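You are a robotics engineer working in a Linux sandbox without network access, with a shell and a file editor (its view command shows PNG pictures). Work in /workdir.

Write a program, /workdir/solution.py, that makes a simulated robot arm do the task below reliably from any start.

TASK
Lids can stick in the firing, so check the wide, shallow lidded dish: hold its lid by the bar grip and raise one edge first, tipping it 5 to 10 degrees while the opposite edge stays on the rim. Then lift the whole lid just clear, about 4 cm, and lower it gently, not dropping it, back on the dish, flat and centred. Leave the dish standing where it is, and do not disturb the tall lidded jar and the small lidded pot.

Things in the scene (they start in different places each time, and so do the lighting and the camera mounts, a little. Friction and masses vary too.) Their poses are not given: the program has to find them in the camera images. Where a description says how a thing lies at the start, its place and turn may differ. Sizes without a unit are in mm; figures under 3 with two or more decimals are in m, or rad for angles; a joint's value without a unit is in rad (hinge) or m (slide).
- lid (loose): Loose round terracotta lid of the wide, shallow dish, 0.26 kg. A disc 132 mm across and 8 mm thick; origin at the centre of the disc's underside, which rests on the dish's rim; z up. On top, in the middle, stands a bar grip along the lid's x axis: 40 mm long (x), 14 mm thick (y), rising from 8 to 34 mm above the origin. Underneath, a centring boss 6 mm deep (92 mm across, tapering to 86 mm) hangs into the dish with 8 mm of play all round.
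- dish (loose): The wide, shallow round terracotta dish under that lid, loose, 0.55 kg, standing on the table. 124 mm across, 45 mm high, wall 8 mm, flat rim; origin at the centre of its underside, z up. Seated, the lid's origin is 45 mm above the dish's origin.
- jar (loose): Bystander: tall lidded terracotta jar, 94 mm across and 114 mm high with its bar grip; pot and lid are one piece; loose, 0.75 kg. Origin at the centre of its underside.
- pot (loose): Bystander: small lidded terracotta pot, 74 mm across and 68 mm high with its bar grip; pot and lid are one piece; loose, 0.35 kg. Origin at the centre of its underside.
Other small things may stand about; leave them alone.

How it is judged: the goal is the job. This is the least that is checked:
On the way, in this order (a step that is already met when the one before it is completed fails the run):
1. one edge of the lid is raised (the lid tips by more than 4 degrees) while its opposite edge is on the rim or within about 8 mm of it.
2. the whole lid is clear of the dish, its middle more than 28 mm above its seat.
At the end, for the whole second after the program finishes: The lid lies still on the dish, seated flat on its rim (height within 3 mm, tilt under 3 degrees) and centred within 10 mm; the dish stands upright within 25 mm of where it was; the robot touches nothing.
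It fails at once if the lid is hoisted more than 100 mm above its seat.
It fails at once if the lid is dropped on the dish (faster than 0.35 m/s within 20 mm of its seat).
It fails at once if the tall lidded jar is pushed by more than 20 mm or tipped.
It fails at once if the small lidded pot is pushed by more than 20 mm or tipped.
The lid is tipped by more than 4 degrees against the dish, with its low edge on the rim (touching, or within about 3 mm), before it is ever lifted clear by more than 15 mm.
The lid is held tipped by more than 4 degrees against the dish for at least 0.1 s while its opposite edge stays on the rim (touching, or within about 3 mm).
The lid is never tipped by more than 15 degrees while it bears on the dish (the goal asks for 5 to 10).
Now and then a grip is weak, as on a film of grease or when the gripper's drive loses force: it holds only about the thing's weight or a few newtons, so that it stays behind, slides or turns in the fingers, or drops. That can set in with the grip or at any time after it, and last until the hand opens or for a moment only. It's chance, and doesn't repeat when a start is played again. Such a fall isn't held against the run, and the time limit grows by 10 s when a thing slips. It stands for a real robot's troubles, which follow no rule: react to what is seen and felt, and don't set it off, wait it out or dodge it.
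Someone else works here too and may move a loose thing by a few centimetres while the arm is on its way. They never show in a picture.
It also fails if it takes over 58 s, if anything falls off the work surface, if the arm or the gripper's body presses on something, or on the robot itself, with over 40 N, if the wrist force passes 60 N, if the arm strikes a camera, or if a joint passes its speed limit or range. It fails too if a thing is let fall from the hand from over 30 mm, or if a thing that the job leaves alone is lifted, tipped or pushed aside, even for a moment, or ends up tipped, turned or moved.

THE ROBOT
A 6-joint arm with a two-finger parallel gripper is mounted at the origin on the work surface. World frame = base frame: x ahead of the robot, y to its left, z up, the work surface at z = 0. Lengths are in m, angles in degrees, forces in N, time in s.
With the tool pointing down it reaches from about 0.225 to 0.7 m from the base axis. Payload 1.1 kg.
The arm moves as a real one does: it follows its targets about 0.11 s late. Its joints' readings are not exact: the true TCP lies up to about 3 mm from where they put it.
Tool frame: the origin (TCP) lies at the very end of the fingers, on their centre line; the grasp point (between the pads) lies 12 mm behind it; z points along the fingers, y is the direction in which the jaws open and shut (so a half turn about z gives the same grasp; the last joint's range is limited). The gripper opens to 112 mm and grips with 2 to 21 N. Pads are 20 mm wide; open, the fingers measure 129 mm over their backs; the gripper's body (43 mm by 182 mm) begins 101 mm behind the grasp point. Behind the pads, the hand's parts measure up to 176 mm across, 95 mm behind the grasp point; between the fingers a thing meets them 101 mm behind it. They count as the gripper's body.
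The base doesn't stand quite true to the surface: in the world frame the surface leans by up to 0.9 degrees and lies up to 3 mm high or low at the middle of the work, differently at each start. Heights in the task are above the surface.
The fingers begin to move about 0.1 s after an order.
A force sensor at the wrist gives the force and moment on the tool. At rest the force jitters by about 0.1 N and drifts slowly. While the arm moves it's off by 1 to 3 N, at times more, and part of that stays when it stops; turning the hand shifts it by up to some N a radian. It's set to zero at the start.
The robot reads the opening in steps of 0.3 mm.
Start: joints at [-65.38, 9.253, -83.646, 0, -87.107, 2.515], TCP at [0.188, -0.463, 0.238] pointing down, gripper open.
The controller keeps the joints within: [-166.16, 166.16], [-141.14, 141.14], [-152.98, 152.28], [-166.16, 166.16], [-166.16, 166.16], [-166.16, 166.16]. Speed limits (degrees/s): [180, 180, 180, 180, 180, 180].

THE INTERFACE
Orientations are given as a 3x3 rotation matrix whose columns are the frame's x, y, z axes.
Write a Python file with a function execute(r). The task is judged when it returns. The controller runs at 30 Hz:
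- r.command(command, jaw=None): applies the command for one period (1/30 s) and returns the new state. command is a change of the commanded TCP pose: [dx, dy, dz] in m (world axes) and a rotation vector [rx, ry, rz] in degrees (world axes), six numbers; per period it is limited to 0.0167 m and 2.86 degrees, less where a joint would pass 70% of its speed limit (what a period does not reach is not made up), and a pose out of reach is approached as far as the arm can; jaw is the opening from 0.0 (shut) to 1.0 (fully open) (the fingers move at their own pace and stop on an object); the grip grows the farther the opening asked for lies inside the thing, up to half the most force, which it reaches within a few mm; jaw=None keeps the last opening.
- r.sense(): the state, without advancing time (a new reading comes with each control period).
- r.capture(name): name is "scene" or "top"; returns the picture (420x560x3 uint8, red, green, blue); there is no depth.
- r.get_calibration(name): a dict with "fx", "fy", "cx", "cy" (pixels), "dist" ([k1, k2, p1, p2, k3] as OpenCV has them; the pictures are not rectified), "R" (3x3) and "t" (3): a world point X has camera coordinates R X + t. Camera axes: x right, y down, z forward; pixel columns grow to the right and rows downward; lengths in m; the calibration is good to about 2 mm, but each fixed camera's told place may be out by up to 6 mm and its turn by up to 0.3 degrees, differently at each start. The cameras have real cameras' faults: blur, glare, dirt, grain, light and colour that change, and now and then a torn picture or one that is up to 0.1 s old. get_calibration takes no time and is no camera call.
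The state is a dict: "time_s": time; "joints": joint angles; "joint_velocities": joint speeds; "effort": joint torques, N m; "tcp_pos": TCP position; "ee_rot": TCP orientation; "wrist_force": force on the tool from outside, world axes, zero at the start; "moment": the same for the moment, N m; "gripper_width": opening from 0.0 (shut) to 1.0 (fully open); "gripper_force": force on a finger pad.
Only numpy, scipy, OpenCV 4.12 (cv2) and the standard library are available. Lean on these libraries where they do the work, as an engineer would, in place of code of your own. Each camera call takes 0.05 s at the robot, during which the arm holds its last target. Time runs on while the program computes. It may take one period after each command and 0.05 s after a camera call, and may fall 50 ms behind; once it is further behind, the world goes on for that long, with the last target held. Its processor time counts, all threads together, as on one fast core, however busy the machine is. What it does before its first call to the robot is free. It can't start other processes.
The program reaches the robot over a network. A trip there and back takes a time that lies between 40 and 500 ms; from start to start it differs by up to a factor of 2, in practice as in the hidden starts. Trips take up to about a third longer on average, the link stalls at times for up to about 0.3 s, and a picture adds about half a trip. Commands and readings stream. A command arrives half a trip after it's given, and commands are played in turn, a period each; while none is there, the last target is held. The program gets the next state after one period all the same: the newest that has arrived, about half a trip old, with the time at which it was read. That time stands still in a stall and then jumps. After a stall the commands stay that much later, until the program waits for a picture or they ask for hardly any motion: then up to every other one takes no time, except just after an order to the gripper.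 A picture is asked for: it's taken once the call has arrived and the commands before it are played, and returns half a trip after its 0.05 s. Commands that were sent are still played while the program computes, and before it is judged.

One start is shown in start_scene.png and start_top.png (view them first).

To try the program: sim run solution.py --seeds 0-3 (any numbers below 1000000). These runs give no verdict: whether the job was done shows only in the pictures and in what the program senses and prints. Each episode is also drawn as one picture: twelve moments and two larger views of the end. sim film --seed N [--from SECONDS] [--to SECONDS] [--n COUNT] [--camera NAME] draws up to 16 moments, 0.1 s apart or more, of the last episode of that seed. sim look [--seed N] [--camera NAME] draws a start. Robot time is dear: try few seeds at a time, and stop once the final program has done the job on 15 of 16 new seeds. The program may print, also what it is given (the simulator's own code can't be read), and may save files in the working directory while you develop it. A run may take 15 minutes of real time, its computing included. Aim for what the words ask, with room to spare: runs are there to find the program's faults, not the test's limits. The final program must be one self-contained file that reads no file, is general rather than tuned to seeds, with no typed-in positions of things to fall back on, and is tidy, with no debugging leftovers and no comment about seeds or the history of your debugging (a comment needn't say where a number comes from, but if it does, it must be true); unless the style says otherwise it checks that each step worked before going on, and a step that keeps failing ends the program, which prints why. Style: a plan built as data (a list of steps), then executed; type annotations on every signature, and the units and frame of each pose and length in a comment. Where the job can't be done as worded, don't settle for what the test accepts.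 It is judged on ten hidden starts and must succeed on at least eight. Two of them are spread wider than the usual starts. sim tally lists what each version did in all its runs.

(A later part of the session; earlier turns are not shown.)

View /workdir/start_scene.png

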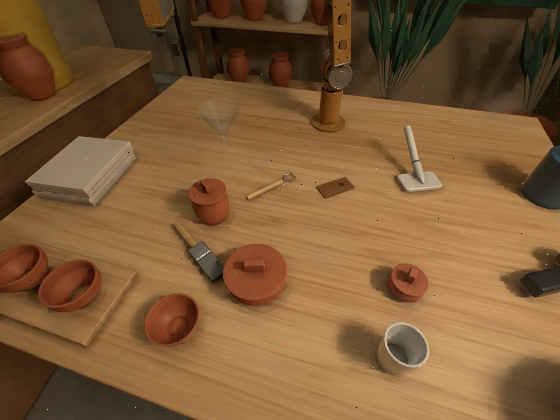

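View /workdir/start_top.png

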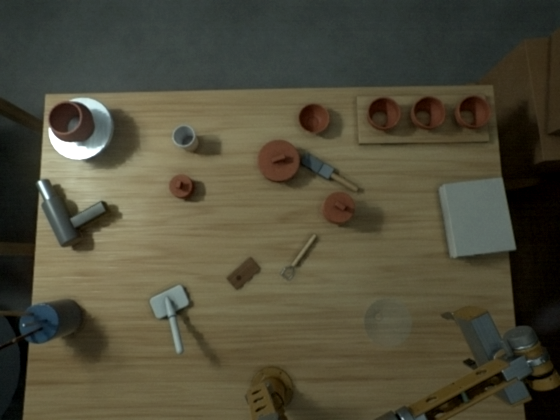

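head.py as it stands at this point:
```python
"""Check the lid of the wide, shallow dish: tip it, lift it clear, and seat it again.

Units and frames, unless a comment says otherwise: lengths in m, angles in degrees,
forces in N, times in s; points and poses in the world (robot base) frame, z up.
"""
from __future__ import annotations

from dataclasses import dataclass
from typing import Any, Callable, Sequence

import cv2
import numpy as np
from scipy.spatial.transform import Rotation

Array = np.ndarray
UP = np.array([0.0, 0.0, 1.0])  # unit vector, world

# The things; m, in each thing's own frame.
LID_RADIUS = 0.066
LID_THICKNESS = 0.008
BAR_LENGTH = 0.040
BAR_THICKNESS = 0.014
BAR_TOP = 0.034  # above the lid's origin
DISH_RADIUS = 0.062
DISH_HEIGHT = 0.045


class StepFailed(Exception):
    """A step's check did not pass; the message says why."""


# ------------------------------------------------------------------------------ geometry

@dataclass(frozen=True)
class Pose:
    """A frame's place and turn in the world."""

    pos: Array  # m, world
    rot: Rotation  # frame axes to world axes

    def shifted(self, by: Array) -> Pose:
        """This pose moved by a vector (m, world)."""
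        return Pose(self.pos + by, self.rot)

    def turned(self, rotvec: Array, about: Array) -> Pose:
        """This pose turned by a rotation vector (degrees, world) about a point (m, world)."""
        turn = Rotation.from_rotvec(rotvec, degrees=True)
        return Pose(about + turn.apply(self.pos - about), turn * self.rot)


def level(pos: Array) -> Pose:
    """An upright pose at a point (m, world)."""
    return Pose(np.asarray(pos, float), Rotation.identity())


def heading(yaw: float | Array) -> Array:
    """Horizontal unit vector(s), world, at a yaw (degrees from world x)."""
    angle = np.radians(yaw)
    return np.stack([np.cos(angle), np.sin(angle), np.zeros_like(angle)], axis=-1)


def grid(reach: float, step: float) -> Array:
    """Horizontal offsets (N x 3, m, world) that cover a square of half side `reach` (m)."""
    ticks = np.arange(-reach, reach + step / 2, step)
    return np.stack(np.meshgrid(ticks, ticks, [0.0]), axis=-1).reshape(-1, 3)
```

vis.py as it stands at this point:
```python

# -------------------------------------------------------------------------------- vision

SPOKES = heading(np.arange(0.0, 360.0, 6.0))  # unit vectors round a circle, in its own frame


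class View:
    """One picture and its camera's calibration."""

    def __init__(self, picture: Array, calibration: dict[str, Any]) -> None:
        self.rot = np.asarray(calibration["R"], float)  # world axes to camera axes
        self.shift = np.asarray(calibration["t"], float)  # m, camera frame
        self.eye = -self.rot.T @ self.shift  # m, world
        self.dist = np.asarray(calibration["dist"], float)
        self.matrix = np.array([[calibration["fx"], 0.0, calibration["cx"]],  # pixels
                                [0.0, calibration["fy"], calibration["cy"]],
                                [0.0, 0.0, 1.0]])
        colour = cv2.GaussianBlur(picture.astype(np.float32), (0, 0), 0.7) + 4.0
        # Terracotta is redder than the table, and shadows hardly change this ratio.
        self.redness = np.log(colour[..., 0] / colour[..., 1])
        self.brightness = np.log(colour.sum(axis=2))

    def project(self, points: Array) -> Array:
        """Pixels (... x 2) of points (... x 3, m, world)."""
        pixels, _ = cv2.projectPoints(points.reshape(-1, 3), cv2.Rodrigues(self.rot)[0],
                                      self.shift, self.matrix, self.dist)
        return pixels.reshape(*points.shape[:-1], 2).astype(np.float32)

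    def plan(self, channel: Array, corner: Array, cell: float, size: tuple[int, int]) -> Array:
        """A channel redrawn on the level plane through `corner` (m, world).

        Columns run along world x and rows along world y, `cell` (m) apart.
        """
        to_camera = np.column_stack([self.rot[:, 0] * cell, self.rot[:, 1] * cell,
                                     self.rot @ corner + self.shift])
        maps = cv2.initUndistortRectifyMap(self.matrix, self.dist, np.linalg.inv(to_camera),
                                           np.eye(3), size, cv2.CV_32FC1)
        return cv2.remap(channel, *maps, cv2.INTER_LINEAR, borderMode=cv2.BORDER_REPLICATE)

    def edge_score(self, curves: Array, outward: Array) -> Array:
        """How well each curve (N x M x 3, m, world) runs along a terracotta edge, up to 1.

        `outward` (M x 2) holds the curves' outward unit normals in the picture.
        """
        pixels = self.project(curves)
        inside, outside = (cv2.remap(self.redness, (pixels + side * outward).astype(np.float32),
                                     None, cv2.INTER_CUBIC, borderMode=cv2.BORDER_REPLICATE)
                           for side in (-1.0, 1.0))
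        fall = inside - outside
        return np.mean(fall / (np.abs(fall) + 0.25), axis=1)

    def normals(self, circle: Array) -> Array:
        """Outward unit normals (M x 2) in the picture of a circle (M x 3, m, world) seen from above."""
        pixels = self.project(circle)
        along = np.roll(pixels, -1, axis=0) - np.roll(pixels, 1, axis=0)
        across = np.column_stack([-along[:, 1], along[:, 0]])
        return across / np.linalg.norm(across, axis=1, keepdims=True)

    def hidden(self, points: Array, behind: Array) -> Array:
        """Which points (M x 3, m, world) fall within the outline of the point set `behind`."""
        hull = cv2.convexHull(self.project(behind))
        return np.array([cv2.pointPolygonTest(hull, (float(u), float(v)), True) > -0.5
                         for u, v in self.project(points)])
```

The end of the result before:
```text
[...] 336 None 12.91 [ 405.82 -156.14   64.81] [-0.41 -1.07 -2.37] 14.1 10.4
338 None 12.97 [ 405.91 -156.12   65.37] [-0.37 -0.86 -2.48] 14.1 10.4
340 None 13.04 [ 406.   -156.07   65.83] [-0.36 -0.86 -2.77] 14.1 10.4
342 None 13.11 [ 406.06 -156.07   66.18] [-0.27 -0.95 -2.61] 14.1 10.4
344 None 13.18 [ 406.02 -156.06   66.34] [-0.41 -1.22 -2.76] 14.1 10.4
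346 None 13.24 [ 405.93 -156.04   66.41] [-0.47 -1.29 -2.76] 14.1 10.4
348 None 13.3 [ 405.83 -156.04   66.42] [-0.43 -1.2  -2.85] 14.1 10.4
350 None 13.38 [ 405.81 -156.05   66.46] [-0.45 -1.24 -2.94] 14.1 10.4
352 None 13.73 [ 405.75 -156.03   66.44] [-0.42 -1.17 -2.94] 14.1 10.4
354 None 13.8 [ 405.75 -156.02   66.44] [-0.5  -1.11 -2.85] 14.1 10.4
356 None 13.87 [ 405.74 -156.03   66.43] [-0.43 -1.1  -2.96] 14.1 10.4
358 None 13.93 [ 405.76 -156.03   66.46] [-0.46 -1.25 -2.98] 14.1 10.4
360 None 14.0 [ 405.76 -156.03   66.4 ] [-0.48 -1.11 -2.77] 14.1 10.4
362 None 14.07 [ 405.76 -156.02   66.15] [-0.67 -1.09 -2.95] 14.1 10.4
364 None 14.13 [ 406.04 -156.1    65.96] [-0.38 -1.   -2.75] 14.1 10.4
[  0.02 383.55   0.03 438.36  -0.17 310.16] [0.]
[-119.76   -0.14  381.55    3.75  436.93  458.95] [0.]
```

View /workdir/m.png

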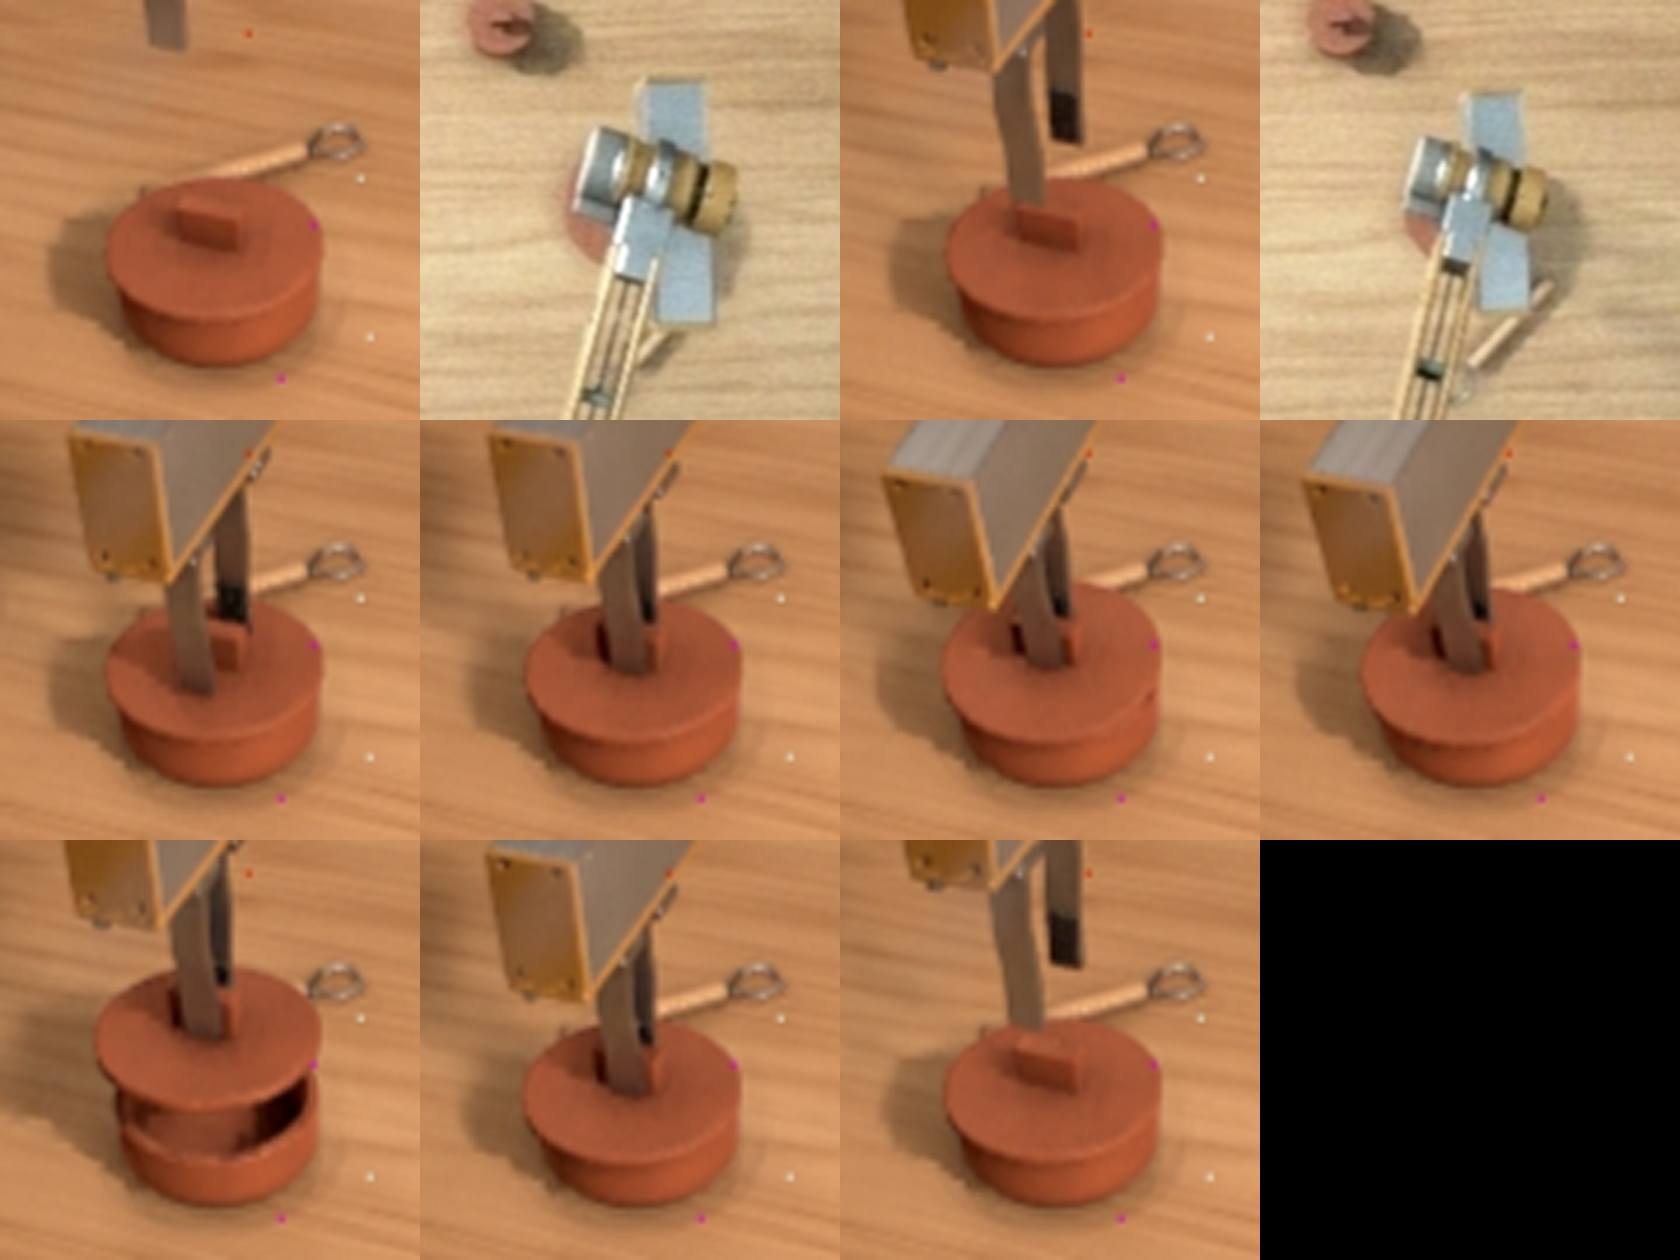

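```bash
cd /workdir; cat > solution.py <<'E'
"""Check the lid of the wide, shallow dish: tip it, lift it clear, and seat it again.

The two cameras find the lid and its bar. Heights are then felt with the wrist sensor, and the
scene camera checks what the lid really did. The jar, the pot and the clutter are avoided by
height: below TRAVEL_HEIGHT only the fingers come down, and only over the lid.

Units and frames, unless a comment says otherwise: lengths in m, angles in degrees, forces in N,
times in s; points and poses in the world (robot base) frame, z up. A "seen" point is a world
point as one camera alone places it. It carries that camera's calibration error, which cancels
in the difference of two points seen by the same camera.
"""
from __future__ import annotations

from dataclasses import dataclass
from typing import Any, Callable

import cv2
import numpy as np
from scipy.spatial.transform import Rotation

Array = np.ndarray
UP = np.array([0.0, 0.0, 1.0])  # unit vector, world

# The things; m, in each thing's own frame.
LID_RADIUS = 0.066
LID_THICKNESS = 0.008
LID_FACE_RADIUS = 0.065  # where the rounded edge of the top face shows in a picture
BAR_LENGTH = 0.040
BAR_THICKNESS = 0.014
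BAR_TOP = 0.034
DISH_RADIUS = 0.062
DISH_HEIGHT = 0.045
BELLY_RADIUS = 0.060  # the circle that forms the dish's lower outline in a picture...
BELLY_HEIGHT = 0.012  # ...and its height

# The robot.
PERIOD = 1.0 / 30.0  # s
FULL_OPENING = 0.112  # m, between the pads
REACH = (0.2, 0.75)  # m, from the base axis; where the dish is looked for
TIME_LIMIT = 58.0  # s
SLIP_ALLOWANCE = 10.0  # s, added to the limit by a slip

# The job.
TRAVEL_HEIGHT = 0.19  # m, world z of the TCP; well above the jar
HOVER_HEIGHT = 0.105  # m, world z of the TCP; a little above the bar
OPENING = 0.050  # m, between the pads, to go round the bar
FINGERTIP_GAP = 0.003  # m, fingertips above the lid's face while gripping
TIP_ANGLE = 7.7  # degrees
LIFT_HEIGHT = 0.040  # m, lid above its seat
BUMP_FORCE = 10.0  # N, an unplanned change of the wrist force that stops a move
FIRM_GRIP = 6.0  # N, on a pad
SHORTEST_ATTEMPT = 18.0  # s
ATTEMPTS = 4  # runs through the plan
LOOKS = 3  # tries of a check, since a single picture may be faulty


class StepFailed(Exception):
    """A step did not work; the message says why."""


def require(condition: bool, complaint: str) -> None:
    """Fail the current step unless the condition holds."""
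    if not condition:
        raise StepFailed(complaint)


# ---------------------------------------------------------------------------------- geometry

@dataclass(frozen=True)
class Pose:
    """A place and turn of the tool."""

    pos: Array  # m, world
    rot: Rotation  # tool axes to world axes

    def shifted(self, by: Array) -> Pose:
        """This pose moved by a vector (m, world)."""
        return Pose(self.pos + by, self.rot)

    def at_height(self, z: float) -> Pose:
        """This pose moved straight up or down to z (m, world)."""
        return self.shifted((z - self.pos[2]) * UP)


def heading(yaw: float | Array) -> Array:
    """Horizontal unit vector(s), world, at a yaw (degrees from world x)."""
    angle = np.radians(yaw)
    return np.stack([np.cos(angle), np.sin(angle), np.zeros_like(angle)], axis=-1)


def azimuth(vector: Array) -> float:
    """Yaw (degrees from world x) of a world vector."""
    return float(np.degrees(np.arctan2(vector[1], vector[0])))


def span(vector: Array) -> float:
    """Horizontal length (m) of a world vector."""
    return float(np.hypot(vector[0], vector[1]))


def pointing_down(yaw: float) -> Rotation:
    """The tool pointing down, its x axis at a yaw (degrees from world x)."""
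    return Rotation.from_euler("ZX", [yaw, 180.0], degrees=True)


def grid(reach: float, step: float) -> Array:
    """Horizontal offsets (N x 3, m, world) that cover a square of half side `reach` (m)."""
    ticks = np.arange(-reach, reach + step / 2, step)
    return np.stack(np.meshgrid(ticks, ticks, [0.0]), axis=-1).reshape(-1, 3)


# ------------------------------------------------------------------------------------ vision

SPOKES = heading(np.arange(0.0, 360.0, 6.0))  # unit vectors round a level circle, world
# Circles (m, world axes), from the origin of the seated lid.
LID_FACE = LID_FACE_RADIUS * SPOKES + LID_THICKNESS * UP
LID_UNDERSIDE = LID_RADIUS * SPOKES
BELLY = BELLY_RADIUS * SPOKES + (BELLY_HEIGHT - DISH_HEIGHT) * UP
CLEAR_EDGE = 0.15  # least edge score of an outline that counts as seen


@dataclass(frozen=True)
class Outline:
    """Points on a thing's outline, as one camera sees it."""

    points: Array  # M x 3, m, world axes, from the origin of the seated lid
    outward: Array  # M x 2, unit normals in the picture


class View:
    """One picture and its camera's calibration."""

    def __init__(self, picture: Array, calibration: dict[str, Any]) -> None:
        self.rot = np.asarray(calibration["R"], float)  # world axes to camera axes
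        self.shift = np.asarray(calibration["t"], float)  # m, camera frame
        self.eye = -self.rot.T @ self.shift  # m, world
        self.dist = np.asarray(calibration["dist"], float)
        self.matrix = np.array([[calibration["fx"], 0.0, calibration["cx"]],  # pixels
                                [0.0, calibration["fy"], calibration["cy"]],
                                [0.0, 0.0, 1.0]])
        colour = cv2.GaussianBlur(picture.astype(np.float32), (0, 0), 0.7) + 4.0
        # Terracotta is redder than the table, and shadows hardly change this ratio.
        self.redness = np.log(colour[..., 0] / colour[..., 1])
        self.brightness = np.log(colour.sum(axis=2))

    def project(self, points: Array) -> Array:
        """Pixels (... x 2) of points (... x 3, m, world)."""
        pixels, _ = cv2.projectPoints(points.reshape(-1, 3), cv2.Rodrigues(self.rot)[0],
                                      self.shift, self.matrix, self.dist)
        return pixels.reshape(*points.shape[:-1], 2).astype(np.float32)

    def lid_candidates(self, count: int) -> list[Array]:
        """The places within reach (m, seen) that look most like the origin of a seated lid."""
        cell = 0.003  # m
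        corner = np.array([0.0, -REACH[1] - LID_RADIUS, DISH_HEIGHT + LID_THICKNESS])  # m, world
        size = (int(-corner[1] / cell), int(-2 * corner[1] / cell))  # cells along world x and y
        to_camera = np.column_stack([self.rot[:, :2] * cell, self.rot @ corner + self.shift])
        maps = cv2.initUndistortRectifyMap(self.matrix, self.dist, np.linalg.inv(to_camera),
                                           np.eye(3), size, cv2.CV_32FC1)
        plan = cv2.remap(self.redness, *maps, cv2.INTER_LINEAR, borderMode=cv2.BORDER_REPLICATE)
        slope_y, slope_x = np.gradient(cv2.GaussianBlur(plan, (0, 0), 1.2))
        steepness = np.hypot(slope_x, slope_y) + 0.01

        half = int(LID_RADIUS / cell) + 4  # cells
        down, right = np.mgrid[-half:half + 1, -half:half + 1]
        radius = np.hypot(right, down) + 1e-6
        ring = np.exp(-0.5 * ((radius - LID_RADIUS / cell) / 0.8) ** 2) / radius
        votes = -(cv2.filter2D(slope_x / steepness, -1, ring * right)
                  + cv2.filter2D(slope_y / steepness, -1, ring * down))

        y, x = np.indices(votes.shape) * cell + corner[[1, 0], None, None]  # m, world
        votes[(np.hypot(x, y) < REACH[0]) | (np.hypot(x, y) > REACH[1])] = -np.inf
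        places = []
        for _ in range(count):
            peak = np.unravel_index(np.argmax(votes), votes.shape)
            places.append(np.array([x[peak], y[peak], DISH_HEIGHT]))
            votes[np.hypot(x - x[peak], y - y[peak]) < LID_RADIUS] = -np.inf
        return places

    def outline(self, part: str, origin: Array) -> Outline:
        """The outline of "lid", "dish" or "both", for a lid seated at `origin` (m, seen)."""
        face = self.project(origin + LID_FACE)
        along = np.roll(face, -1, axis=0) - np.roll(face, 1, axis=0)
        outward = np.column_stack([-along[:, 1], along[:, 0]])
        outward /= np.linalg.norm(outward, axis=1, keepdims=True)

        far = SPOKES @ (self.eye - origin) < LID_FACE_RADIUS
        lid_hull = cv2.convexHull(self.project(origin + LID_UNDERSIDE))
        belly = ~far & np.array([cv2.pointPolygonTest(lid_hull, (float(u), float(v)), False) < 0
                                 for u, v in self.project(origin + BELLY)])
        points = np.where(far[:, None], LID_FACE, np.where(belly[:, None], BELLY, LID_UNDERSIDE))
        keep = {"lid": far, "dish": belly, "both": np.ones_like(far)}[part]
        return Outline(points[keep], outward[keep])

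    def best_curve(self, curves: Array, outward: Array) -> tuple[int, float]:
        """Index and score (up to 1) of the curve (N x M x 3, m, seen) best on a terracotta edge."""
        pixels = self.project(curves)
        fall = sample(self.redness, pixels - outward) - sample(self.redness, pixels + outward)
        scores = np.mean(fall / (np.abs(fall) + 0.25), axis=1)
        return int(np.argmax(scores)), float(np.max(scores))

    def locate(self, part: str, near: Array, reach: float) -> tuple[Array, float]:
        """The origin (m, seen) that fits a part's outline, within `reach` (m); and its score."""
        score = 0.0
        for offsets in (grid(reach, 0.0025), grid(0.002, 0.0004)):
            outline = self.outline(part, near)
            best, score = self.best_curve(near + offsets[:, None] + outline.points, outline.outward)
            near = near + offsets[best]
        return near, score

    def bar_scores(self, origin: Array, yaws: Array) -> Array:
        """For each yaw (degrees), how much the bar's top stands out on a lid at `origin` (m, seen).

        The top is lit more brightly than the bar's sides and the lid close round it.
        """
        def border(margin: float) -> Array:
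            """Points (yaws x M x 3, m, world axes) `margin` (m) outside the edge of the top."""
            x, y = BAR_LENGTH / 2, BAR_THICKNESS / 2  # m, lid frame
            sides = [(u, s * (y + margin)) for u in np.linspace(-x, x, 11)[1:-1] for s in (-1, 1)]
            ends = [(s * (x + margin), v) for v in np.linspace(-y, y, 5)[1:-1] for s in (-1, 1)]
            return np.array(sides + ends) @ np.stack([heading(yaws), heading(yaws + 90.0)], axis=1)

        inner, outer = border(-0.003), border(0.003)
        scores = []
        for centre in origin + BAR_TOP * UP + grid(0.003, 0.0015):
            fall = (sample(self.brightness, self.project(centre + inner))
                    - sample(self.brightness, self.project(centre + outer)))
            scores.append(np.mean(fall / (np.abs(fall) + 0.08), axis=1))
        return np.max(scores, axis=0)


def sample(channel: Array, pixels: Array) -> Array:
    """A picture channel's values at pixels (N x M x 2)."""
    return cv2.remap(channel, pixels.astype(np.float32), None, cv2.INTER_CUBIC,
                     borderMode=cv2.BORDER_REPLICATE)


def triangulate(rays: list[tuple[Array, Array]], z: float, z_spread: float) -> Array:
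    """The point (m, world) that best fits (eye, seen point) rays and a height z +- z_spread (m)."""
    rows, sides = [UP[None] / z_spread], [np.array([z / z_spread])]
    for eye, seen in rays:
        distance = np.linalg.norm(seen - eye)  # m
        across = np.eye(3) - np.outer(seen - eye, seen - eye) / distance ** 2
        spread = np.hypot(0.003, np.radians(0.15) * distance)  # m, from the camera's place and turn
        rows.append(across / spread)
        sides.append(across @ seen / spread)
    return np.linalg.lstsq(np.vstack(rows), np.concatenate(sides), rcond=None)[0]


# ------------------------------------------------------------------------------------- robot

class Arm:
    """Smooth and guarded moves on top of the robot's stream of small commands."""

    def __init__(self, robot: Any) -> None:
        self.robot = robot
        self.state: dict[str, Any] = robot.sense()
        self.target = self.pose  # commanded TCP pose, m, world

    @property
    def pose(self) -> Pose:
        """The TCP pose as read (m, world)."""
        return Pose(np.array(self.state["tcp_pos"]), Rotation.from_matrix(self.state["ee_rot"]))

    @property
    def opening(self) -> float:
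        """The gap between the pads (m)."""
        return float(self.state["gripper_width"]) * FULL_OPENING

    @property
    def force(self) -> Array:
        """The force on the tool (N, world axes)."""
        return np.array(self.state["wrist_force"])

    def send(self, target: Pose, opening: float | None = None) -> None:
        """Command a TCP pose (m, world), and perhaps an opening (m), for one period."""
        turn = (target.rot * self.target.rot.inv()).as_rotvec(degrees=True)
        jaw = None if opening is None else opening / FULL_OPENING
        self.state = self.robot.command([*(target.pos - self.target.pos), *turn], jaw)
        self.target = target

    def look(self, camera: str, pictures: int = 1) -> View:
        """A view from a camera; the median of several pictures drops grain and torn ones."""
        frames = [self.robot.capture(camera) for _ in range(pictures)]
        self.state = self.robot.sense()
        return View(np.median(frames, axis=0), self.robot.get_calibration(camera))

    def settle(self) -> float:
        """Come to rest; return the upward force on the tool (N)."""
        for _ in range(6):
            self.send(self.target)
        self.robot.capture("scene")  # returns only when all commands have been played
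        forces = []
        for _ in range(3):
            self.send(self.target)
            forces.append(self.force[2])
        return float(np.mean(forces))

    def follow(self, path: Callable[[float], Pose], duration: float, guarded: bool = True) -> None:
        """Run along a path (0..1 to TCP pose, m, world) in `duration` (s), easing in and out."""
        start_force = self.force
        for phase in np.linspace(0.0, 1.0, int(duration / PERIOD) + 2)[1:]:
            self.send(path(phase * phase * (3.0 - 2.0 * phase)))
            require(not guarded or np.linalg.norm(self.force - start_force) < BUMP_FORCE,
                    "the hand bumped into something")

    def move(self, goal: Pose, speed: float, guarded: bool = True) -> None:
        """Move straight to a TCP pose (m, world) at a mean speed (m/s)."""
        start = self.target
        turn = (goal.rot * start.rot.inv()).as_rotvec(degrees=True)
        duration = max(np.linalg.norm(goal.pos - start.pos) / speed,
                       np.linalg.norm(turn) / 15.0, 0.3)
        self.follow(lambda u: Pose(start.pos + u * (goal.pos - start.pos),
                                   Rotation.from_rotvec(u * turn, degrees=True) * start.rot),
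                    duration, guarded)

    def swing(self, goal: Array, yaw: float) -> None:
        """Travel round the base to a TCP point (m, world) and tool yaw (degrees, world)."""
        here = self.target.pos
        wrist = (azimuth(self.target.rot.apply([1.0, 0.0, 0.0])) - azimuth(here) + 180.0) % 360.0
        start = np.array([span(here), azimuth(here), here[2], azimuth(here) + wrist - 180.0])
        change = np.array([span(goal), azimuth(goal), goal[2], yaw]) - start
        lean = (self.target.rot * pointing_down(start[3]).inv()).as_rotvec()

        def path(u: float) -> Pose:
            """The TCP pose (m, world) at the share u of the way."""
            radius, bearing, z, tool_yaw = start + u * change
            return Pose(radius * heading(bearing) + z * UP,
                        Rotation.from_rotvec((1.0 - u) * lean) * pointing_down(tool_yaw))

        length = np.hypot(change[0], np.radians(change[1]) * max(start[0], span(goal)))  # m
        self.follow(path, max(length / 0.28, abs(change[3]) / 52.0,
                              abs(change[3] - change[1]) / 70.0, 0.6))

    def feel_down(self, lowest: float, speed: float, force: float) -> bool:
        """Sink at a speed (m/s) until pushed up with `force` (N); False at world z `lowest` (m)."""
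        read_at = -np.inf  # s
        while self.target.pos[2] > lowest:
            if self.force[2] > force and self.settle() > force:
                return True
            fresh = self.state["time_s"] > read_at  # stand still while the link stalls
            read_at = self.state["time_s"]
            self.send(self.target.shifted(-speed * PERIOD * UP) if fresh else self.target)
        return self.settle() > force

    def move_jaws(self, opening: float, duration: float) -> None:
        """Ease the jaws to an opening (m) over `duration` (s)."""
        for gap in np.linspace(min(self.opening, FULL_OPENING), opening, int(duration / PERIOD)):
            self.send(self.target, max(float(gap), 0.0))


# --------------------------------------------------------------------------------------- job

class Job:
    """The actions and checks that the plan is made of, and what they have learnt so far."""

    def __init__(self, arm: Arm) -> None:
        self.arm = arm
        self.home = arm.target.pos  # m, world; TCP at the start, clear of both cameras' views
        self.rays: list[tuple[Array, Array]] = []  # (eye, lid origin as seen) per camera, m, world
        self.lid = np.zeros(3)  # m, world; origin of the seated lid
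        self.yaw = 0.0  # degrees, world; of the bar and of the tool's x axis
        self.low_side = np.zeros(3)  # unit vector, world; towards the edge that stays on the rim
        self.lid_seen = np.zeros(3)  # m, seen by the scene camera; origin of the seated lid
        self.dish_seen = np.zeros(3)  # m, seen by the scene camera; middle of the dish's rim
        self.off_centre = np.zeros(3)  # m, world axes; the gripped lid from the dish's middle
        self.grasp = arm.target  # m, world; TCP pose at the grip
        self.empty_force = 0.0  # N, world z; the wrist's reading with nothing touched
        self.gap = 0.0  # m; room known to be free under the held lid
        self.jaws_shut = False
        self.slips = 0

    # Finding the lid.

    def find_lid(self) -> None:
        """Find the lid and its bar's yaw with both cameras."""
        top, scene = self.arm.look("top", 3), self.arm.look("scene", 3)
        fits = [(*top.locate("both", place, 0.005), *scene.locate("both", place, 0.03))
                for place in top.lid_candidates(4)]
        from_top, top_score, both, scene_score = max(fits, key=lambda fit: fit[1] + fit[3])
        require(min(top_score, scene_score) > CLEAR_EDGE / 2 and top_score + scene_score > 0.4,
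                "no lidded dish of the right size is in sight")
        self.lid_seen, _ = scene.locate("lid", both, 0.015)
        self.dish_seen = self.see_dish(scene, both)
        self.rays = [(top.eye, from_top), (scene.eye, self.lid_seen)]
        self.lid = triangulate(self.rays, DISH_HEIGHT, 0.003)

        yaws = azimuth(self.lid) + np.arange(-90.0, 90.0, 3.0)  # keeps the last joint mid-range
        scores = top.bar_scores(from_top, yaws) + scene.bar_scores(self.lid_seen, yaws)
        require(scores.max() > 0.5, "the lid's bar cannot be made out")
        self.yaw = float(yaws[np.argmax(scores)])
        # The edge that is raised is the one that the scene camera sees against the table.
        across = heading(self.yaw + 90.0)
        self.low_side = across if across @ (scene.eye - self.lid) > 0.0 else -across
        print(f"lid at {np.round(self.lid[:2], 3)} m, bar at {self.yaw:.0f} degrees")

    @staticmethod
    def see_dish(scene: View, expected: Array) -> Array:
        """The middle of the dish's rim (m, seen); as expected, if a neighbour hides the belly."""
        seen, score = scene.locate("dish", expected, 0.015)
        return seen if score > 2 * CLEAR_EDGE else expected

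    def hover(self) -> None:
        """Bring the open fingers to just above the bar."""
        self.arm.send(self.arm.target, OPENING)
        self.arm.swing(self.lid + (TRAVEL_HEIGHT - self.lid[2]) * UP, self.yaw)
        goal = self.arm.target.at_height(HOVER_HEIGHT)
        self.arm.move(goal, 0.11)
        self.empty_force = self.arm.settle()
        self.arm.target = self.arm.pose  # commands are relative: drop any error they have built up
        require(np.linalg.norm(goal.pos - self.arm.pose.pos) < 0.015, "the lid is out of reach")

    def check_still_there(self) -> None:
        """Nobody has moved the dish while the arm was on its way."""
        seen, score = self.arm.look("scene").locate("both", self.lid_seen, 0.05)
        expected = (self.lid_seen + self.dish_seen) / 2
        require(score > CLEAR_EDGE and span(seen - expected) < 0.006,
                "the dish is no longer where it was")

    # Taking hold.

    def touch_lid(self) -> None:
        """Feel for the lid's face with the fingertips, then stand just above it."""
        face = self.lid[2] + LID_THICKNESS  # m, world z
        down = pointing_down(self.yaw)
        self.arm.move(Pose(self.lid, down).at_height(face + 0.012), 0.03)
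        require(self.arm.feel_down(face - 0.018, 0.008, self.empty_force + 2.5),
                "the fingertips did not meet the lid")
        felt = self.arm.pose.pos[2]  # m, world z
        require(felt < face + 0.015, "the fingertips landed on the bar")
        self.lid = triangulate(self.rays, felt - LID_THICKNESS, 0.001)
        self.grasp = Pose(self.lid, down).at_height(felt + FINGERTIP_GAP)
        self.arm.move(self.arm.target.at_height(self.grasp.pos[2]), 0.03, guarded=False)
        self.arm.move(self.grasp, 0.02, guarded=False)

    def check_fingers_free(self) -> None:
        """The fingertips no longer press on the lid."""
        force = self.arm.settle()
        require(force < self.empty_force + 3.0, "the fingertips still press on the lid")
        self.empty_force = force

    def grip(self) -> None:
        """Shut the jaws on the bar."""
        self.jaws_shut = True
        self.arm.move_jaws(0.0, 1.0)
        self.arm.settle()

    def check_grip(self) -> None:
        """The bar is held firmly and squarely; note how far the jaws have drawn the lid aside."""
        self.require_bar()
        scene = self.arm.look("scene", 3)
        dish = self.see_dish(scene, self.dish_seen)
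        require(span(dish - self.dish_seen) < 0.01, "the dish has moved")
        outline = scene.outline("lid", self.lid_seen)
        places = self.lid_seen + np.arange(-0.015, 0.015, 0.0004)[:, None] * self.low_side
        best, score = scene.best_curve(places[:, None] + outline.points, outline.outward)
        require(score > CLEAR_EDGE / 2, "the gripped lid cannot be seen")
        self.lid_seen, self.dish_seen = places[best], dish
        self.off_centre = self.lid_seen - dish
        self.require_firm_grip()

    def holding(self) -> bool:
        """Whether the jaws are shut on something."""
        return self.jaws_shut and self.arm.opening > BAR_THICKNESS / 2

    def require_bar(self) -> None:
        """Fail unless the bar is between the pads."""
        require(self.holding(), "the bar is not between the fingers")

    def require_firm_grip(self) -> None:
        """Fail unless the pads lie flat on the bar and press it firmly."""
        self.require_bar()
        require(self.arm.opening < BAR_THICKNESS + 0.002, "the bar is askew in the fingers")
        require(self.arm.state["gripper_force"] > FIRM_GRIP, "the grip is weak")

    # Tipping, lifting and lowering.

    def hinge(self) -> Array:
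        """The point of the rim on which the lid tips (m, world axes, from the lid's origin)."""
        return min(DISH_RADIUS - self.off_centre @ self.low_side, LID_RADIUS) * self.low_side

    def tipping(self, angle: float) -> Rotation:
        """The turn about the bar's direction that tips the lid by an angle (degrees)."""
        return Rotation.from_rotvec(angle * np.cross(UP, self.low_side), degrees=True)

    def tip(self) -> None:
        """Turn the lid about the rim, and feel that its low edge rests there."""
        pivot = self.lid + self.hinge()  # m, world
        preload = 0.0007  # m, downwards; keeps the low edge bearing on the rim

        def path(u: float) -> Pose:
            """The TCP pose (m, world) at the share u of the tip."""
            turn = self.tipping(u * TIP_ANGLE)
            return Pose(pivot + turn.apply(self.grasp.pos - pivot) - preload * np.sqrt(u) * UP,
                        turn * self.grasp.rot)

        self.arm.follow(path, 1.2)
        self.arm.settle()
        require(self.arm.feel_down(self.arm.target.pos[2] - 0.004, 0.002, self.empty_force - 1.0),
                "the lid's low edge does not rest on the rim")

    def check_tipped(self) -> None:
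        """The lid is seen tipped with the hand."""
        scene = self.arm.look("scene")
        self.require_firm_grip()
        outline, hinge = scene.outline("lid", self.lid_seen), self.hinge()
        angles = np.arange(-2.0, 16.0, 0.2)  # degrees
        curves = np.array([self.tipping(angle).apply(outline.points - hinge) for angle in angles])
        best, score = scene.best_curve(self.lid_seen + hinge + curves, outline.outward)
        require(score > CLEAR_EDGE / 2, "the tipped lid cannot be seen")
        require(5.0 <= angles[best] <= 10.0, f"the lid is tipped by {angles[best]:.1f} degrees")
        print(f"tipped by {angles[best]:.1f} degrees")

    def lift(self) -> None:
        """Raise the lid clear of the dish, levelling it on the way."""
        self.arm.move(self.grasp.shifted(LIFT_HEIGHT * UP), 0.03)
        self.arm.settle()

    def check_lifted(self) -> None:
        """The lid is seen to have come up with the hand."""
        scene = self.arm.look("scene")
        self.require_bar()
        outline = scene.outline("lid", self.lid_seen)
        heights = np.arange(0.0, LIFT_HEIGHT + 0.015, 0.0005)  # m, above the seat
        curves = self.lid_seen + outline.points + heights[:, None, None] * UP
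        best, score = scene.best_curve(curves, outline.outward)
        require(score > CLEAR_EDGE / 2, "the lifted lid cannot be seen")
        self.gap = min(float(heights[best]), LIFT_HEIGHT)
        require(self.gap > LIFT_HEIGHT - 0.007, f"the lid rose only {1000 * self.gap:.0f} mm")
        print(f"lifted by {1000 * heights[best]:.0f} mm")

    def lower(self) -> None:
        """Level and centre the lid over the dish, and sink slowly until the rim carries it."""
        seat = self.grasp.shifted(-self.off_centre)
        height = self.arm.target.pos[2] - max(self.gap - 0.007, 0.0)  # m, world z
        speed = 0.005 if self.gap else 0.008  # m/s
        self.gap = 0.0
        self.arm.move(seat.at_height(height), 0.025)
        self.require_bar()
        require(self.arm.feel_down(seat.pos[2] - 0.012, speed, self.empty_force + 2.0),
                "the lid did not meet the rim")
        self.arm.move(self.arm.target.at_height(self.arm.pose.pos[2]), 0.02, guarded=False)

    def let_go(self) -> None:
        """Open the jaws gently."""
        self.arm.move_jaws(OPENING, 0.6)
        self.jaws_shut = False

    def check_open(self) -> None:
        """The pads are clear of the bar."""
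        self.arm.settle()
        require(self.arm.opening > OPENING - 0.01, "the jaws did not open")

    def rise(self) -> None:
        """Draw the hand straight up."""
        self.arm.move(self.arm.target.at_height(TRAVEL_HEIGHT), 0.12, guarded=False)

    def check_seated(self) -> None:
        """The lid is seen in the middle of the dish; a cocked lid would show as off centre."""
        scene = self.arm.look("scene")
        lid, score = scene.locate("lid", self.dish_seen, 0.025)
        require(score > CLEAR_EDGE, "the lid is not seen on the dish")
        off = span(lid - self.see_dish(scene, self.dish_seen))  # m
        require(off < 0.006, f"the lid lies {1000 * off:.0f} mm off centre")
        print(f"seated {1000 * off:.1f} mm off centre")

    # Recovery.

    def make_safe(self) -> None:
        """After a failed step: set down the lid if it is held, let go, and draw the hand up."""
        self.arm.settle()
        left_grasp = np.linalg.norm(self.arm.target.pos - self.grasp.pos) > 0.001
        if self.holding() and left_grasp:
            try:
                self.lower()
            except StepFailed as trouble:
                print(f"setting down: {trouble}")
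                require(not self.holding() or self.arm.target.pos[2] < self.grasp.pos[2] + 0.005
                        or self.arm.settle() > self.empty_force, "the lid cannot be set down")
        if self.jaws_shut:
            self.slips += left_grasp and not self.holding()
            self.let_go()
            self.check_open()
        self.gap = 0.0
        self.rise()

    def stand_aside(self) -> None:
        """Swing part of the way back towards the start, out of both cameras' view of the dish."""
        if self.rays:
            bearing = max(azimuth(self.lid) - 35.0, azimuth(self.home))  # degrees, world
            place = span(self.home) * heading(bearing) + self.home[2] * UP  # m, world
            self.arm.swing(place, self.yaw + bearing - azimuth(self.lid))

    def time_left(self) -> float:
        """Time (s) until the limit."""
        return TIME_LIMIT + SLIP_ALLOWANCE * self.slips - float(self.arm.state["time_s"])


# -------------------------------------------------------------------------------------- plan

@dataclass(frozen=True)
class Step:
    """An action and the check that follows it; either raises StepFailed."""

    name: str
    action: Callable[[], None]
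    check: Callable[[], None] | None = None  # None: the action checks itself


def build_plan(job: Job) -> list[Step]:
    """The job as a list of steps."""
    return [
        Step("find the lid", job.find_lid),
        Step("hover over the bar", job.hover, job.check_still_there),
        Step("touch the lid", job.touch_lid, job.check_fingers_free),
        Step("grip the bar", job.grip, job.check_grip),
        Step("raise one edge", job.tip, job.check_tipped),
        Step("lift the lid clear", job.lift, job.check_lifted),
        Step("lower the lid", job.lower, job.require_bar),
        Step("let go", job.let_go, job.check_open),
        Step("withdraw", job.rise, job.check_seated),
    ]


def run_step(step: Step) -> None:
    """Do a step and check it; a check gets several looks before the step counts as failed."""
    step.action()
    if step.check is None:
        return
    for looks_left in reversed(range(LOOKS)):
        try:
            step.check()
            return
        except StepFailed:
            if not looks_left:
                raise


def run_plan(plan: list[Step]) -> str | None:
    """Run the steps in turn; return what went wrong, or None if all of them worked."""
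    for step in plan:
        try:
            run_step(step)
        except StepFailed as trouble:
            return f"{step.name}: {trouble}"
    return None


def execute(r: Any) -> None:
    """Do the job; after a failed step, put the lid down and start again from a fresh look."""
    job = Job(Arm(r))
    plan = build_plan(job)
    try:
        for attempt in range(1, ATTEMPTS + 1):
            trouble = run_plan(plan)
            if trouble is None:
                print("Done: the lid was tipped, lifted clear and seated again.")
                return
            print(f"attempt {attempt} failed at {trouble}")
            job.make_safe()
            require(attempt < ATTEMPTS, f"every attempt failed, the last at {trouble}")
            require(job.time_left() > SHORTEST_ATTEMPT, f"no time is left after {trouble}")
            job.stand_aside()
    except StepFailed as reason:
        print(f"Gave up: {reason}")
E
cat > t5.py <<'E'
import pickle,time,numpy as np,solution as S
class R:
    def __init__(s,d): s.d=d; s.i=0
    def sense(s): return dict(tcp_pos=np.array([.188,-.463,.238]),ee_rot=np.diag([1.,-1,-1]))
    def capture(s,n): s.i+=1; return s.d[n][s.i%2]
    def get_calibration(s,n): return s.d[n+'_cal']
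np.set_printoptions(precision=2,suppress=True)
for k in range(24):
    d=pickle.load(open(f'data/{k}.pkl','rb')); j=S.Job(S.Arm(R(d))); t=time.process_time(); j.find_lid(); t=time.process_time()-t
    top,sc=j.arm.look('top'),j.arm.look('scene'); t2=time.process_time(); b=sc.locate('both',j.lid_seen,.05); t2=time.process_time()-t2
    print('   ',k,'%.2f %.2f'%(t,t2),(j.rays[1][1]-j.rays[0][1])[:2]*1e3,(j.lid_seen-j.dish_seen)[:2]*1e3,'both',round(1e3*S.span(b[0]-(j.lid_seen+j.dish_seen)/2),1),np.array([top.locate('both',p,.005)[1]+sc.locate('both',p,.03)[1] for p in top.lid_candidates(4)]))
E
python3 t5.py
```

```text
lid at [ 0.58 -0.27] m, bar at -85 degrees
    0 0.23 0.03 [-8.7 -1.2] [ 1.2 -2.4] both 0.7 [0.72 0.26 0.16 0.11]
lid at [0.55 0.2 ] m, bar at -31 degrees
    1 0.11 0.02 [13.7 -9.6] [ 0.4 -1.6] both 0.2 [0.78 0.35 0.23 0.3 ]
lid at [ 0.58 -0.05] m, bar at 28 degrees
    2 0.11 0.02 [-1.3 10. ] [0.8 0.4] both 0.2 [0.79 0.38 0.2  0.18]
lid at [0.56 0.33] m, bar at 109 degrees
    3 0.11 0.02 [5.8 8.4] [ 2.9 -1.6] both 0.2 [0.73 0.36 0.22 0.17]
lid at [ 0.58 -0.04] m, bar at 74 degrees
    4 0.11 0.02 [-1.3  2.5] [-3.8  0. ] both 0.4 [0.82 0.36 0.14 0.14]
lid at [ 0.44 -0.27] m, bar at -13 degrees
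    5 0.11 0.02 [11.7  1.3] [0.4 1.2] both 0.3 [0.82 0.21 0.34 0.31]
lid at [ 0.65 -0.2 ] m, bar at 70 degrees
    6 0.11 0.02 [2.1 8.4] [-2.  -2.1] both 0.3 [0.78 0.36 0.14 0.19]
lid at [ 0.58 -0.18] m, bar at -47 degrees
    7 0.11 0.02 [0.9 8.7] [0. 0.] both 0.0 [0.81 0.36 0.19 0.29]
lid at [ 0.65 -0.06] m, bar at -41 degrees
    8 0.11 0.02 [7.5 8. ] [-1.2  0.4] both 0.3 [0.74 0.32 0.21 0.13]
lid at [ 0.4  -0.16] m, bar at -90 degrees
    9 0.11 0.02 [-5.8  3.7] [-2.1 -2.5] both 0.2 [0.77 0.3  0.13 0.17]
lid at [ 0.46 -0.23] m, bar at -99 degrees
    10 0.11 0.02 [2.6 8.8] [-0.8 -2. ] both 0.8 [0.88 0.41 0.21 0.09]
lid at [0.5 0.1] m, bar at -25 degrees
    11 0.11 0.02 [12.  -0.4] [1.2 0.4] both 0.3 [0.73 0.33 0.17 0.18]
lid at [ 0.66 -0.13] m, bar at -32 degrees
    12 0.11 0.02 [6.7 0.9] [-2.  -1.2] both 0.3 [0.64 0.3  0.16 0.14]
lid at [ 0.5  -0.19] m, bar at 12 degrees
    13 0.12 0.02 [-2.5  3.7] [0.4 1.6] both 0.2 [0.77 0.31 0.24 0.21]
lid at [0.48 0.34] m, bar at 68 degrees
    14 0.11 0.02 [ 8.3 -0.8] [ 1.2 -0.4] both 0.3 [0.84 0.38 0.2  0.17]
lid at [ 0.66 -0.07] m, bar at 18 degrees
    15 0.11 0.02 [9.2 2.1] [-1.6 -0.8] both 0.4 [0.83 0.37 0.2  0.13]
lid at [ 0.55 -0.2 ] m, bar at 61 degrees
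    16 0.11 0.02 [12.1 16.3] [1.6 1.6] both 0.4 [0.74 0.32 0.13 0.16]
lid at [ 0.47 -0.07] m, bar at 33 degrees
    17 0.11 0.02 [12.9 -0.8] [-0.8 -1.2] both 0.2 [0.85 0.36 0.18 0.1 ]
lid at [0.52 0.06] m, bar at 16 degrees
    18 0.11 0.02 [7.9 4.6] [ 3.3 -2. ] both 0.5 [0.82 0.33 0.2  0.11]
lid at [ 0.59 -0.38] m, bar at -84 degrees
    19 0.11 0.02 [-1.3  3.3] [-0.4  0.4] both 0.3 [0.76 0.34 0.23 0.16]
lid at [ 0.6  -0.11] m, bar at -97 degrees
    20 0.11 0.03 [0.4 5.4] [-2.1 -4.2] both 0.8 [0.73 0.37 0.21 0.12]
lid at [ 0.57 -0.17] m, bar at 34 degrees
    21 0.12 0.02 [-9.2 -1.3] [-2.5 -3.4] both 0.6 [0.74 0.31 0.19 0.27]
lid at [ 0.56 -0.2 ] m, bar at 28 degrees
    22 0.11 0.02 [-0.9 12.1] [0.4 2. ] both 0.3 [0.85 0.4  0.19 0.19]
lid at [0.68 0.  ] m, bar at -6 degrees
    23 0.12 0.02 [-4.6 12.2] [-2.  -1.2] both 0.4 [0.8  0.42 0.14 0.22]
```

```bash
cd /workdir; sed -i 's/top_score + scene_score > 0.4,/top_score + scene_score > 0.5,/' solution.py
cat > dbg.py <<'E'

_rs=run_step
def run_step(step):
    job=step.action.__self__; a=job.arm
    try: _rs(step)
    finally:
        s=a.state; x=''
        if step.name.startswith('grip'):
            x='offc %s shift %.1f'%(np.round(job.off_centre[:2]*1e3,1),1e3*(job.lid_seen-job.rays[1][1])@job.low_side)
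        if step.name.startswith('touch'): x='lidz %.1f'%(job.lid[2]*1e3)
        if step.name.startswith('grip'): job._M=np.array(s['moment']); job._F=a.force
        if step.name.startswith('lift'):
            dF=a.force-job._F; dM=np.array(s['moment'])-job._M-np.cross([0,0,-.2],dF)
            x='barx %.1f'%(1e3*dM@heading(job.yaw+90)/2.55)
        print('   [%-10s] t=%.1f dz=%.1f Fz=%.1f w=%.1f g=%.1f %s'%(step.name[:10],s['time_s'],1e3*(a.pose.pos[2]-job.grasp.pos[2]),a.force[2]-job.empty_force,a.opening*1e3,s['gripper_force'],x))
E
cat solution.py dbg.py logwrap.py > dev.py; sim run dev.py --seeds 16,19,23,3
```

```text
seed 16: ran (24.9 s, 0.2 s of it while the program computed)
  peaks (forces smoothed over 0.04 s; joint_speed as a share of its limit): {'wrist_N': 8.38, 'joint_speed': 0.28}
  printed:
    lid at [ 0.55  -0.205] m, bar at 61 degrees
       [find the l] t=1.4 dz=0.0 Fz=0.1 w=112.1 g=0.0 
       [hover over] t=5.7 dz=-124.4 Fz=0.0 w=49.9 g=0.0 
       [touch the ] t=9.9 dz=-0.2 Fz=0.1 w=49.9 g=0.0 lidz 49.4
       [grip the b] t=12.2 dz=-0.1 Fz=-1.0 w=14.1 g=10.4 offc [1.1 1.9] shift -0.6
    tipped by 6.2 degrees
       [raise one ] t=14.8 dz=7.5 Fz=-0.0 w=14.1 g=10.5 
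    lifted by 39 mm
       [lift the l] t=16.6 dz=39.8 Fz=-3.5 w=14.1 g=10.4 barx -19.3
       [lower the ] t=21.1 dz=-0.1 Fz=6.6 w=14.1 g=10.4 
       [let go    ] t=22.2 dz=-1.2 Fz=-0.1 w=49.9 g=0.0 
    seated 0.4 mm off centre
       [withdraw  ] t=23.5 dz=128.8 Fz=-0.1 w=49.9 g=0.0 
    Done: the lid was tipped, lifted clear and seated again.
    log 18955
seed 19: ran (24.89 s, 0.2 s of it while the program computed)
  peaks (forces smoothed over 0.04 s; joint_speed as a share of its limit): {'wrist_N': 7.29, 'joint_speed': 0.25}
  printed:
    lid at [ 0.586 -0.375] m, bar at -84 degrees
       [find the l] t=1.3 dz=0.0 Fz=-0.1 w=112.1 g=0.0 
       [hover over] t=4.8 dz=-127.3 Fz=-0.0 w=49.9 g=0.0 
       [touch the ] t=10.1 dz=-2.3 Fz=-0.1 w=49.9 g=0.0 lidz 44.4
       [grip the b] t=12.3 dz=-0.2 Fz=0.2 w=14.1 g=10.5 offc [0.2 0.1] shift 0.6
    tipped by 7.4 degrees
       [raise one ] t=14.8 dz=7.6 Fz=0.2 w=14.1 g=10.5 
    lifted by 37 mm
       [lift the l] t=16.7 dz=39.6 Fz=-2.5 w=14.1 g=10.5 barx 0.6
       [lower the ] t=21.0 dz=1.2 Fz=5.5 w=14.1 g=10.6 
       [let go    ] t=22.2 dz=-1.2 Fz=-0.2 w=49.9 g=0.0 
    seated 1.5 mm off centre
       [withdraw  ] t=23.5 dz=136.3 Fz=0.1 w=49.9 g=0.0 
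    Done: the lid was tipped, lifted clear and seated again.
    log 17477
seed 23: ran (27.43 s, 0.14 s of it while the program computed)
  peaks (forces smoothed over 0.04 s; joint_speed as a share of its limit): {'wrist_N': 9.71, 'joint_speed': 0.19}
  printed:
    lid at [0.68  0.003] m, bar at -6 degrees
       [find the l] t=1.8 dz=0.0 Fz=0.1 w=112.1 g=0.0 
       [hover over] t=6.6 dz=-124.3 Fz=0.1 w=49.9 g=0.0 
       [touch the ] t=11.7 dz=-0.4 Fz=-0.1 w=49.9 g=0.0 lidz 49.6
       [grip the b] t=14.2 dz=-0.1 Fz=-0.3 w=14.1 g=10.5 offc [-2.1 -2.2] shift -0.6
    tipped by 9.8 degrees
       [raise one ] t=17.0 dz=7.9 Fz=-0.3 w=14.1 g=10.5 
    lifted by 40 mm
       [lift the l] t=19.0 dz=39.9 Fz=-2.7 w=14.1 g=10.5 barx 15.0
       [lower the ] t=23.4 dz=-0.1 Fz=6.5 w=14.1 g=10.5 
       [let go    ] t=24.6 dz=-1.6 Fz=-0.3 w=49.9 g=0.0 
    seated 3.4 mm off centre
       [withdraw  ] t=26.1 dz=129.1 Fz=-0.2 w=49.9 g=0.0 
    Done: the lid was tipped, lifted clear and seated again.
    log 21251
seed 3: ran (27.09 s, 0.15 s of it while the program computed)
  peaks (forces smoothed over 0.04 s; joint_speed as a share of its limit): {'wrist_N': 7.67, 'joint_speed': 0.2}
  printed:
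    lid at [0.555 0.327] m, bar at 109 degrees
       [find the l] t=1.4 dz=0.0 Fz=-0.3 w=112.1 g=0.0 
       [hover over] t=7.2 dz=-127.6 Fz=0.1 w=49.9 g=0.0 
       [touch the ] t=12.1 dz=-1.6 Fz=0.0 w=49.9 g=0.0 lidz 45.9
       [grip the b] t=14.4 dz=-0.0 Fz=0.2 w=14.3 g=10.3 offc [ 3.5 -1.4] shift 0.6
    tipped by 6.0 degrees
       [raise one ] t=17.0 dz=7.7 Fz=0.7 w=14.1 g=10.6 
    lifted by 40 mm
       [lift the l] t=18.9 dz=39.8 Fz=-2.7 w=14.1 g=10.4 barx -45.4
       [lower the ] t=23.2 dz=-0.1 Fz=6.5 w=14.1 g=10.5 
       [let go    ] t=24.3 dz=-1.4 Fz=0.0 w=49.9 g=0.0 
    seated 0.4 mm off centre
       [withdraw  ] t=25.7 dz=132.9 Fz=0.4 w=49.9 g=0.0 
    Done: the lid was tipped, lifted clear and seated again.
    log 20017
seed 3 drawn, picture: /workdir/pics/film_31_3.png
seed 16 drawn, picture: /workdir/pics/film_31_16.png
seed 19 drawn, picture: /workdir/pics/film_31_19.png
seed 23 drawn, picture: /workdir/pics/film_31_23.png
4 run
```

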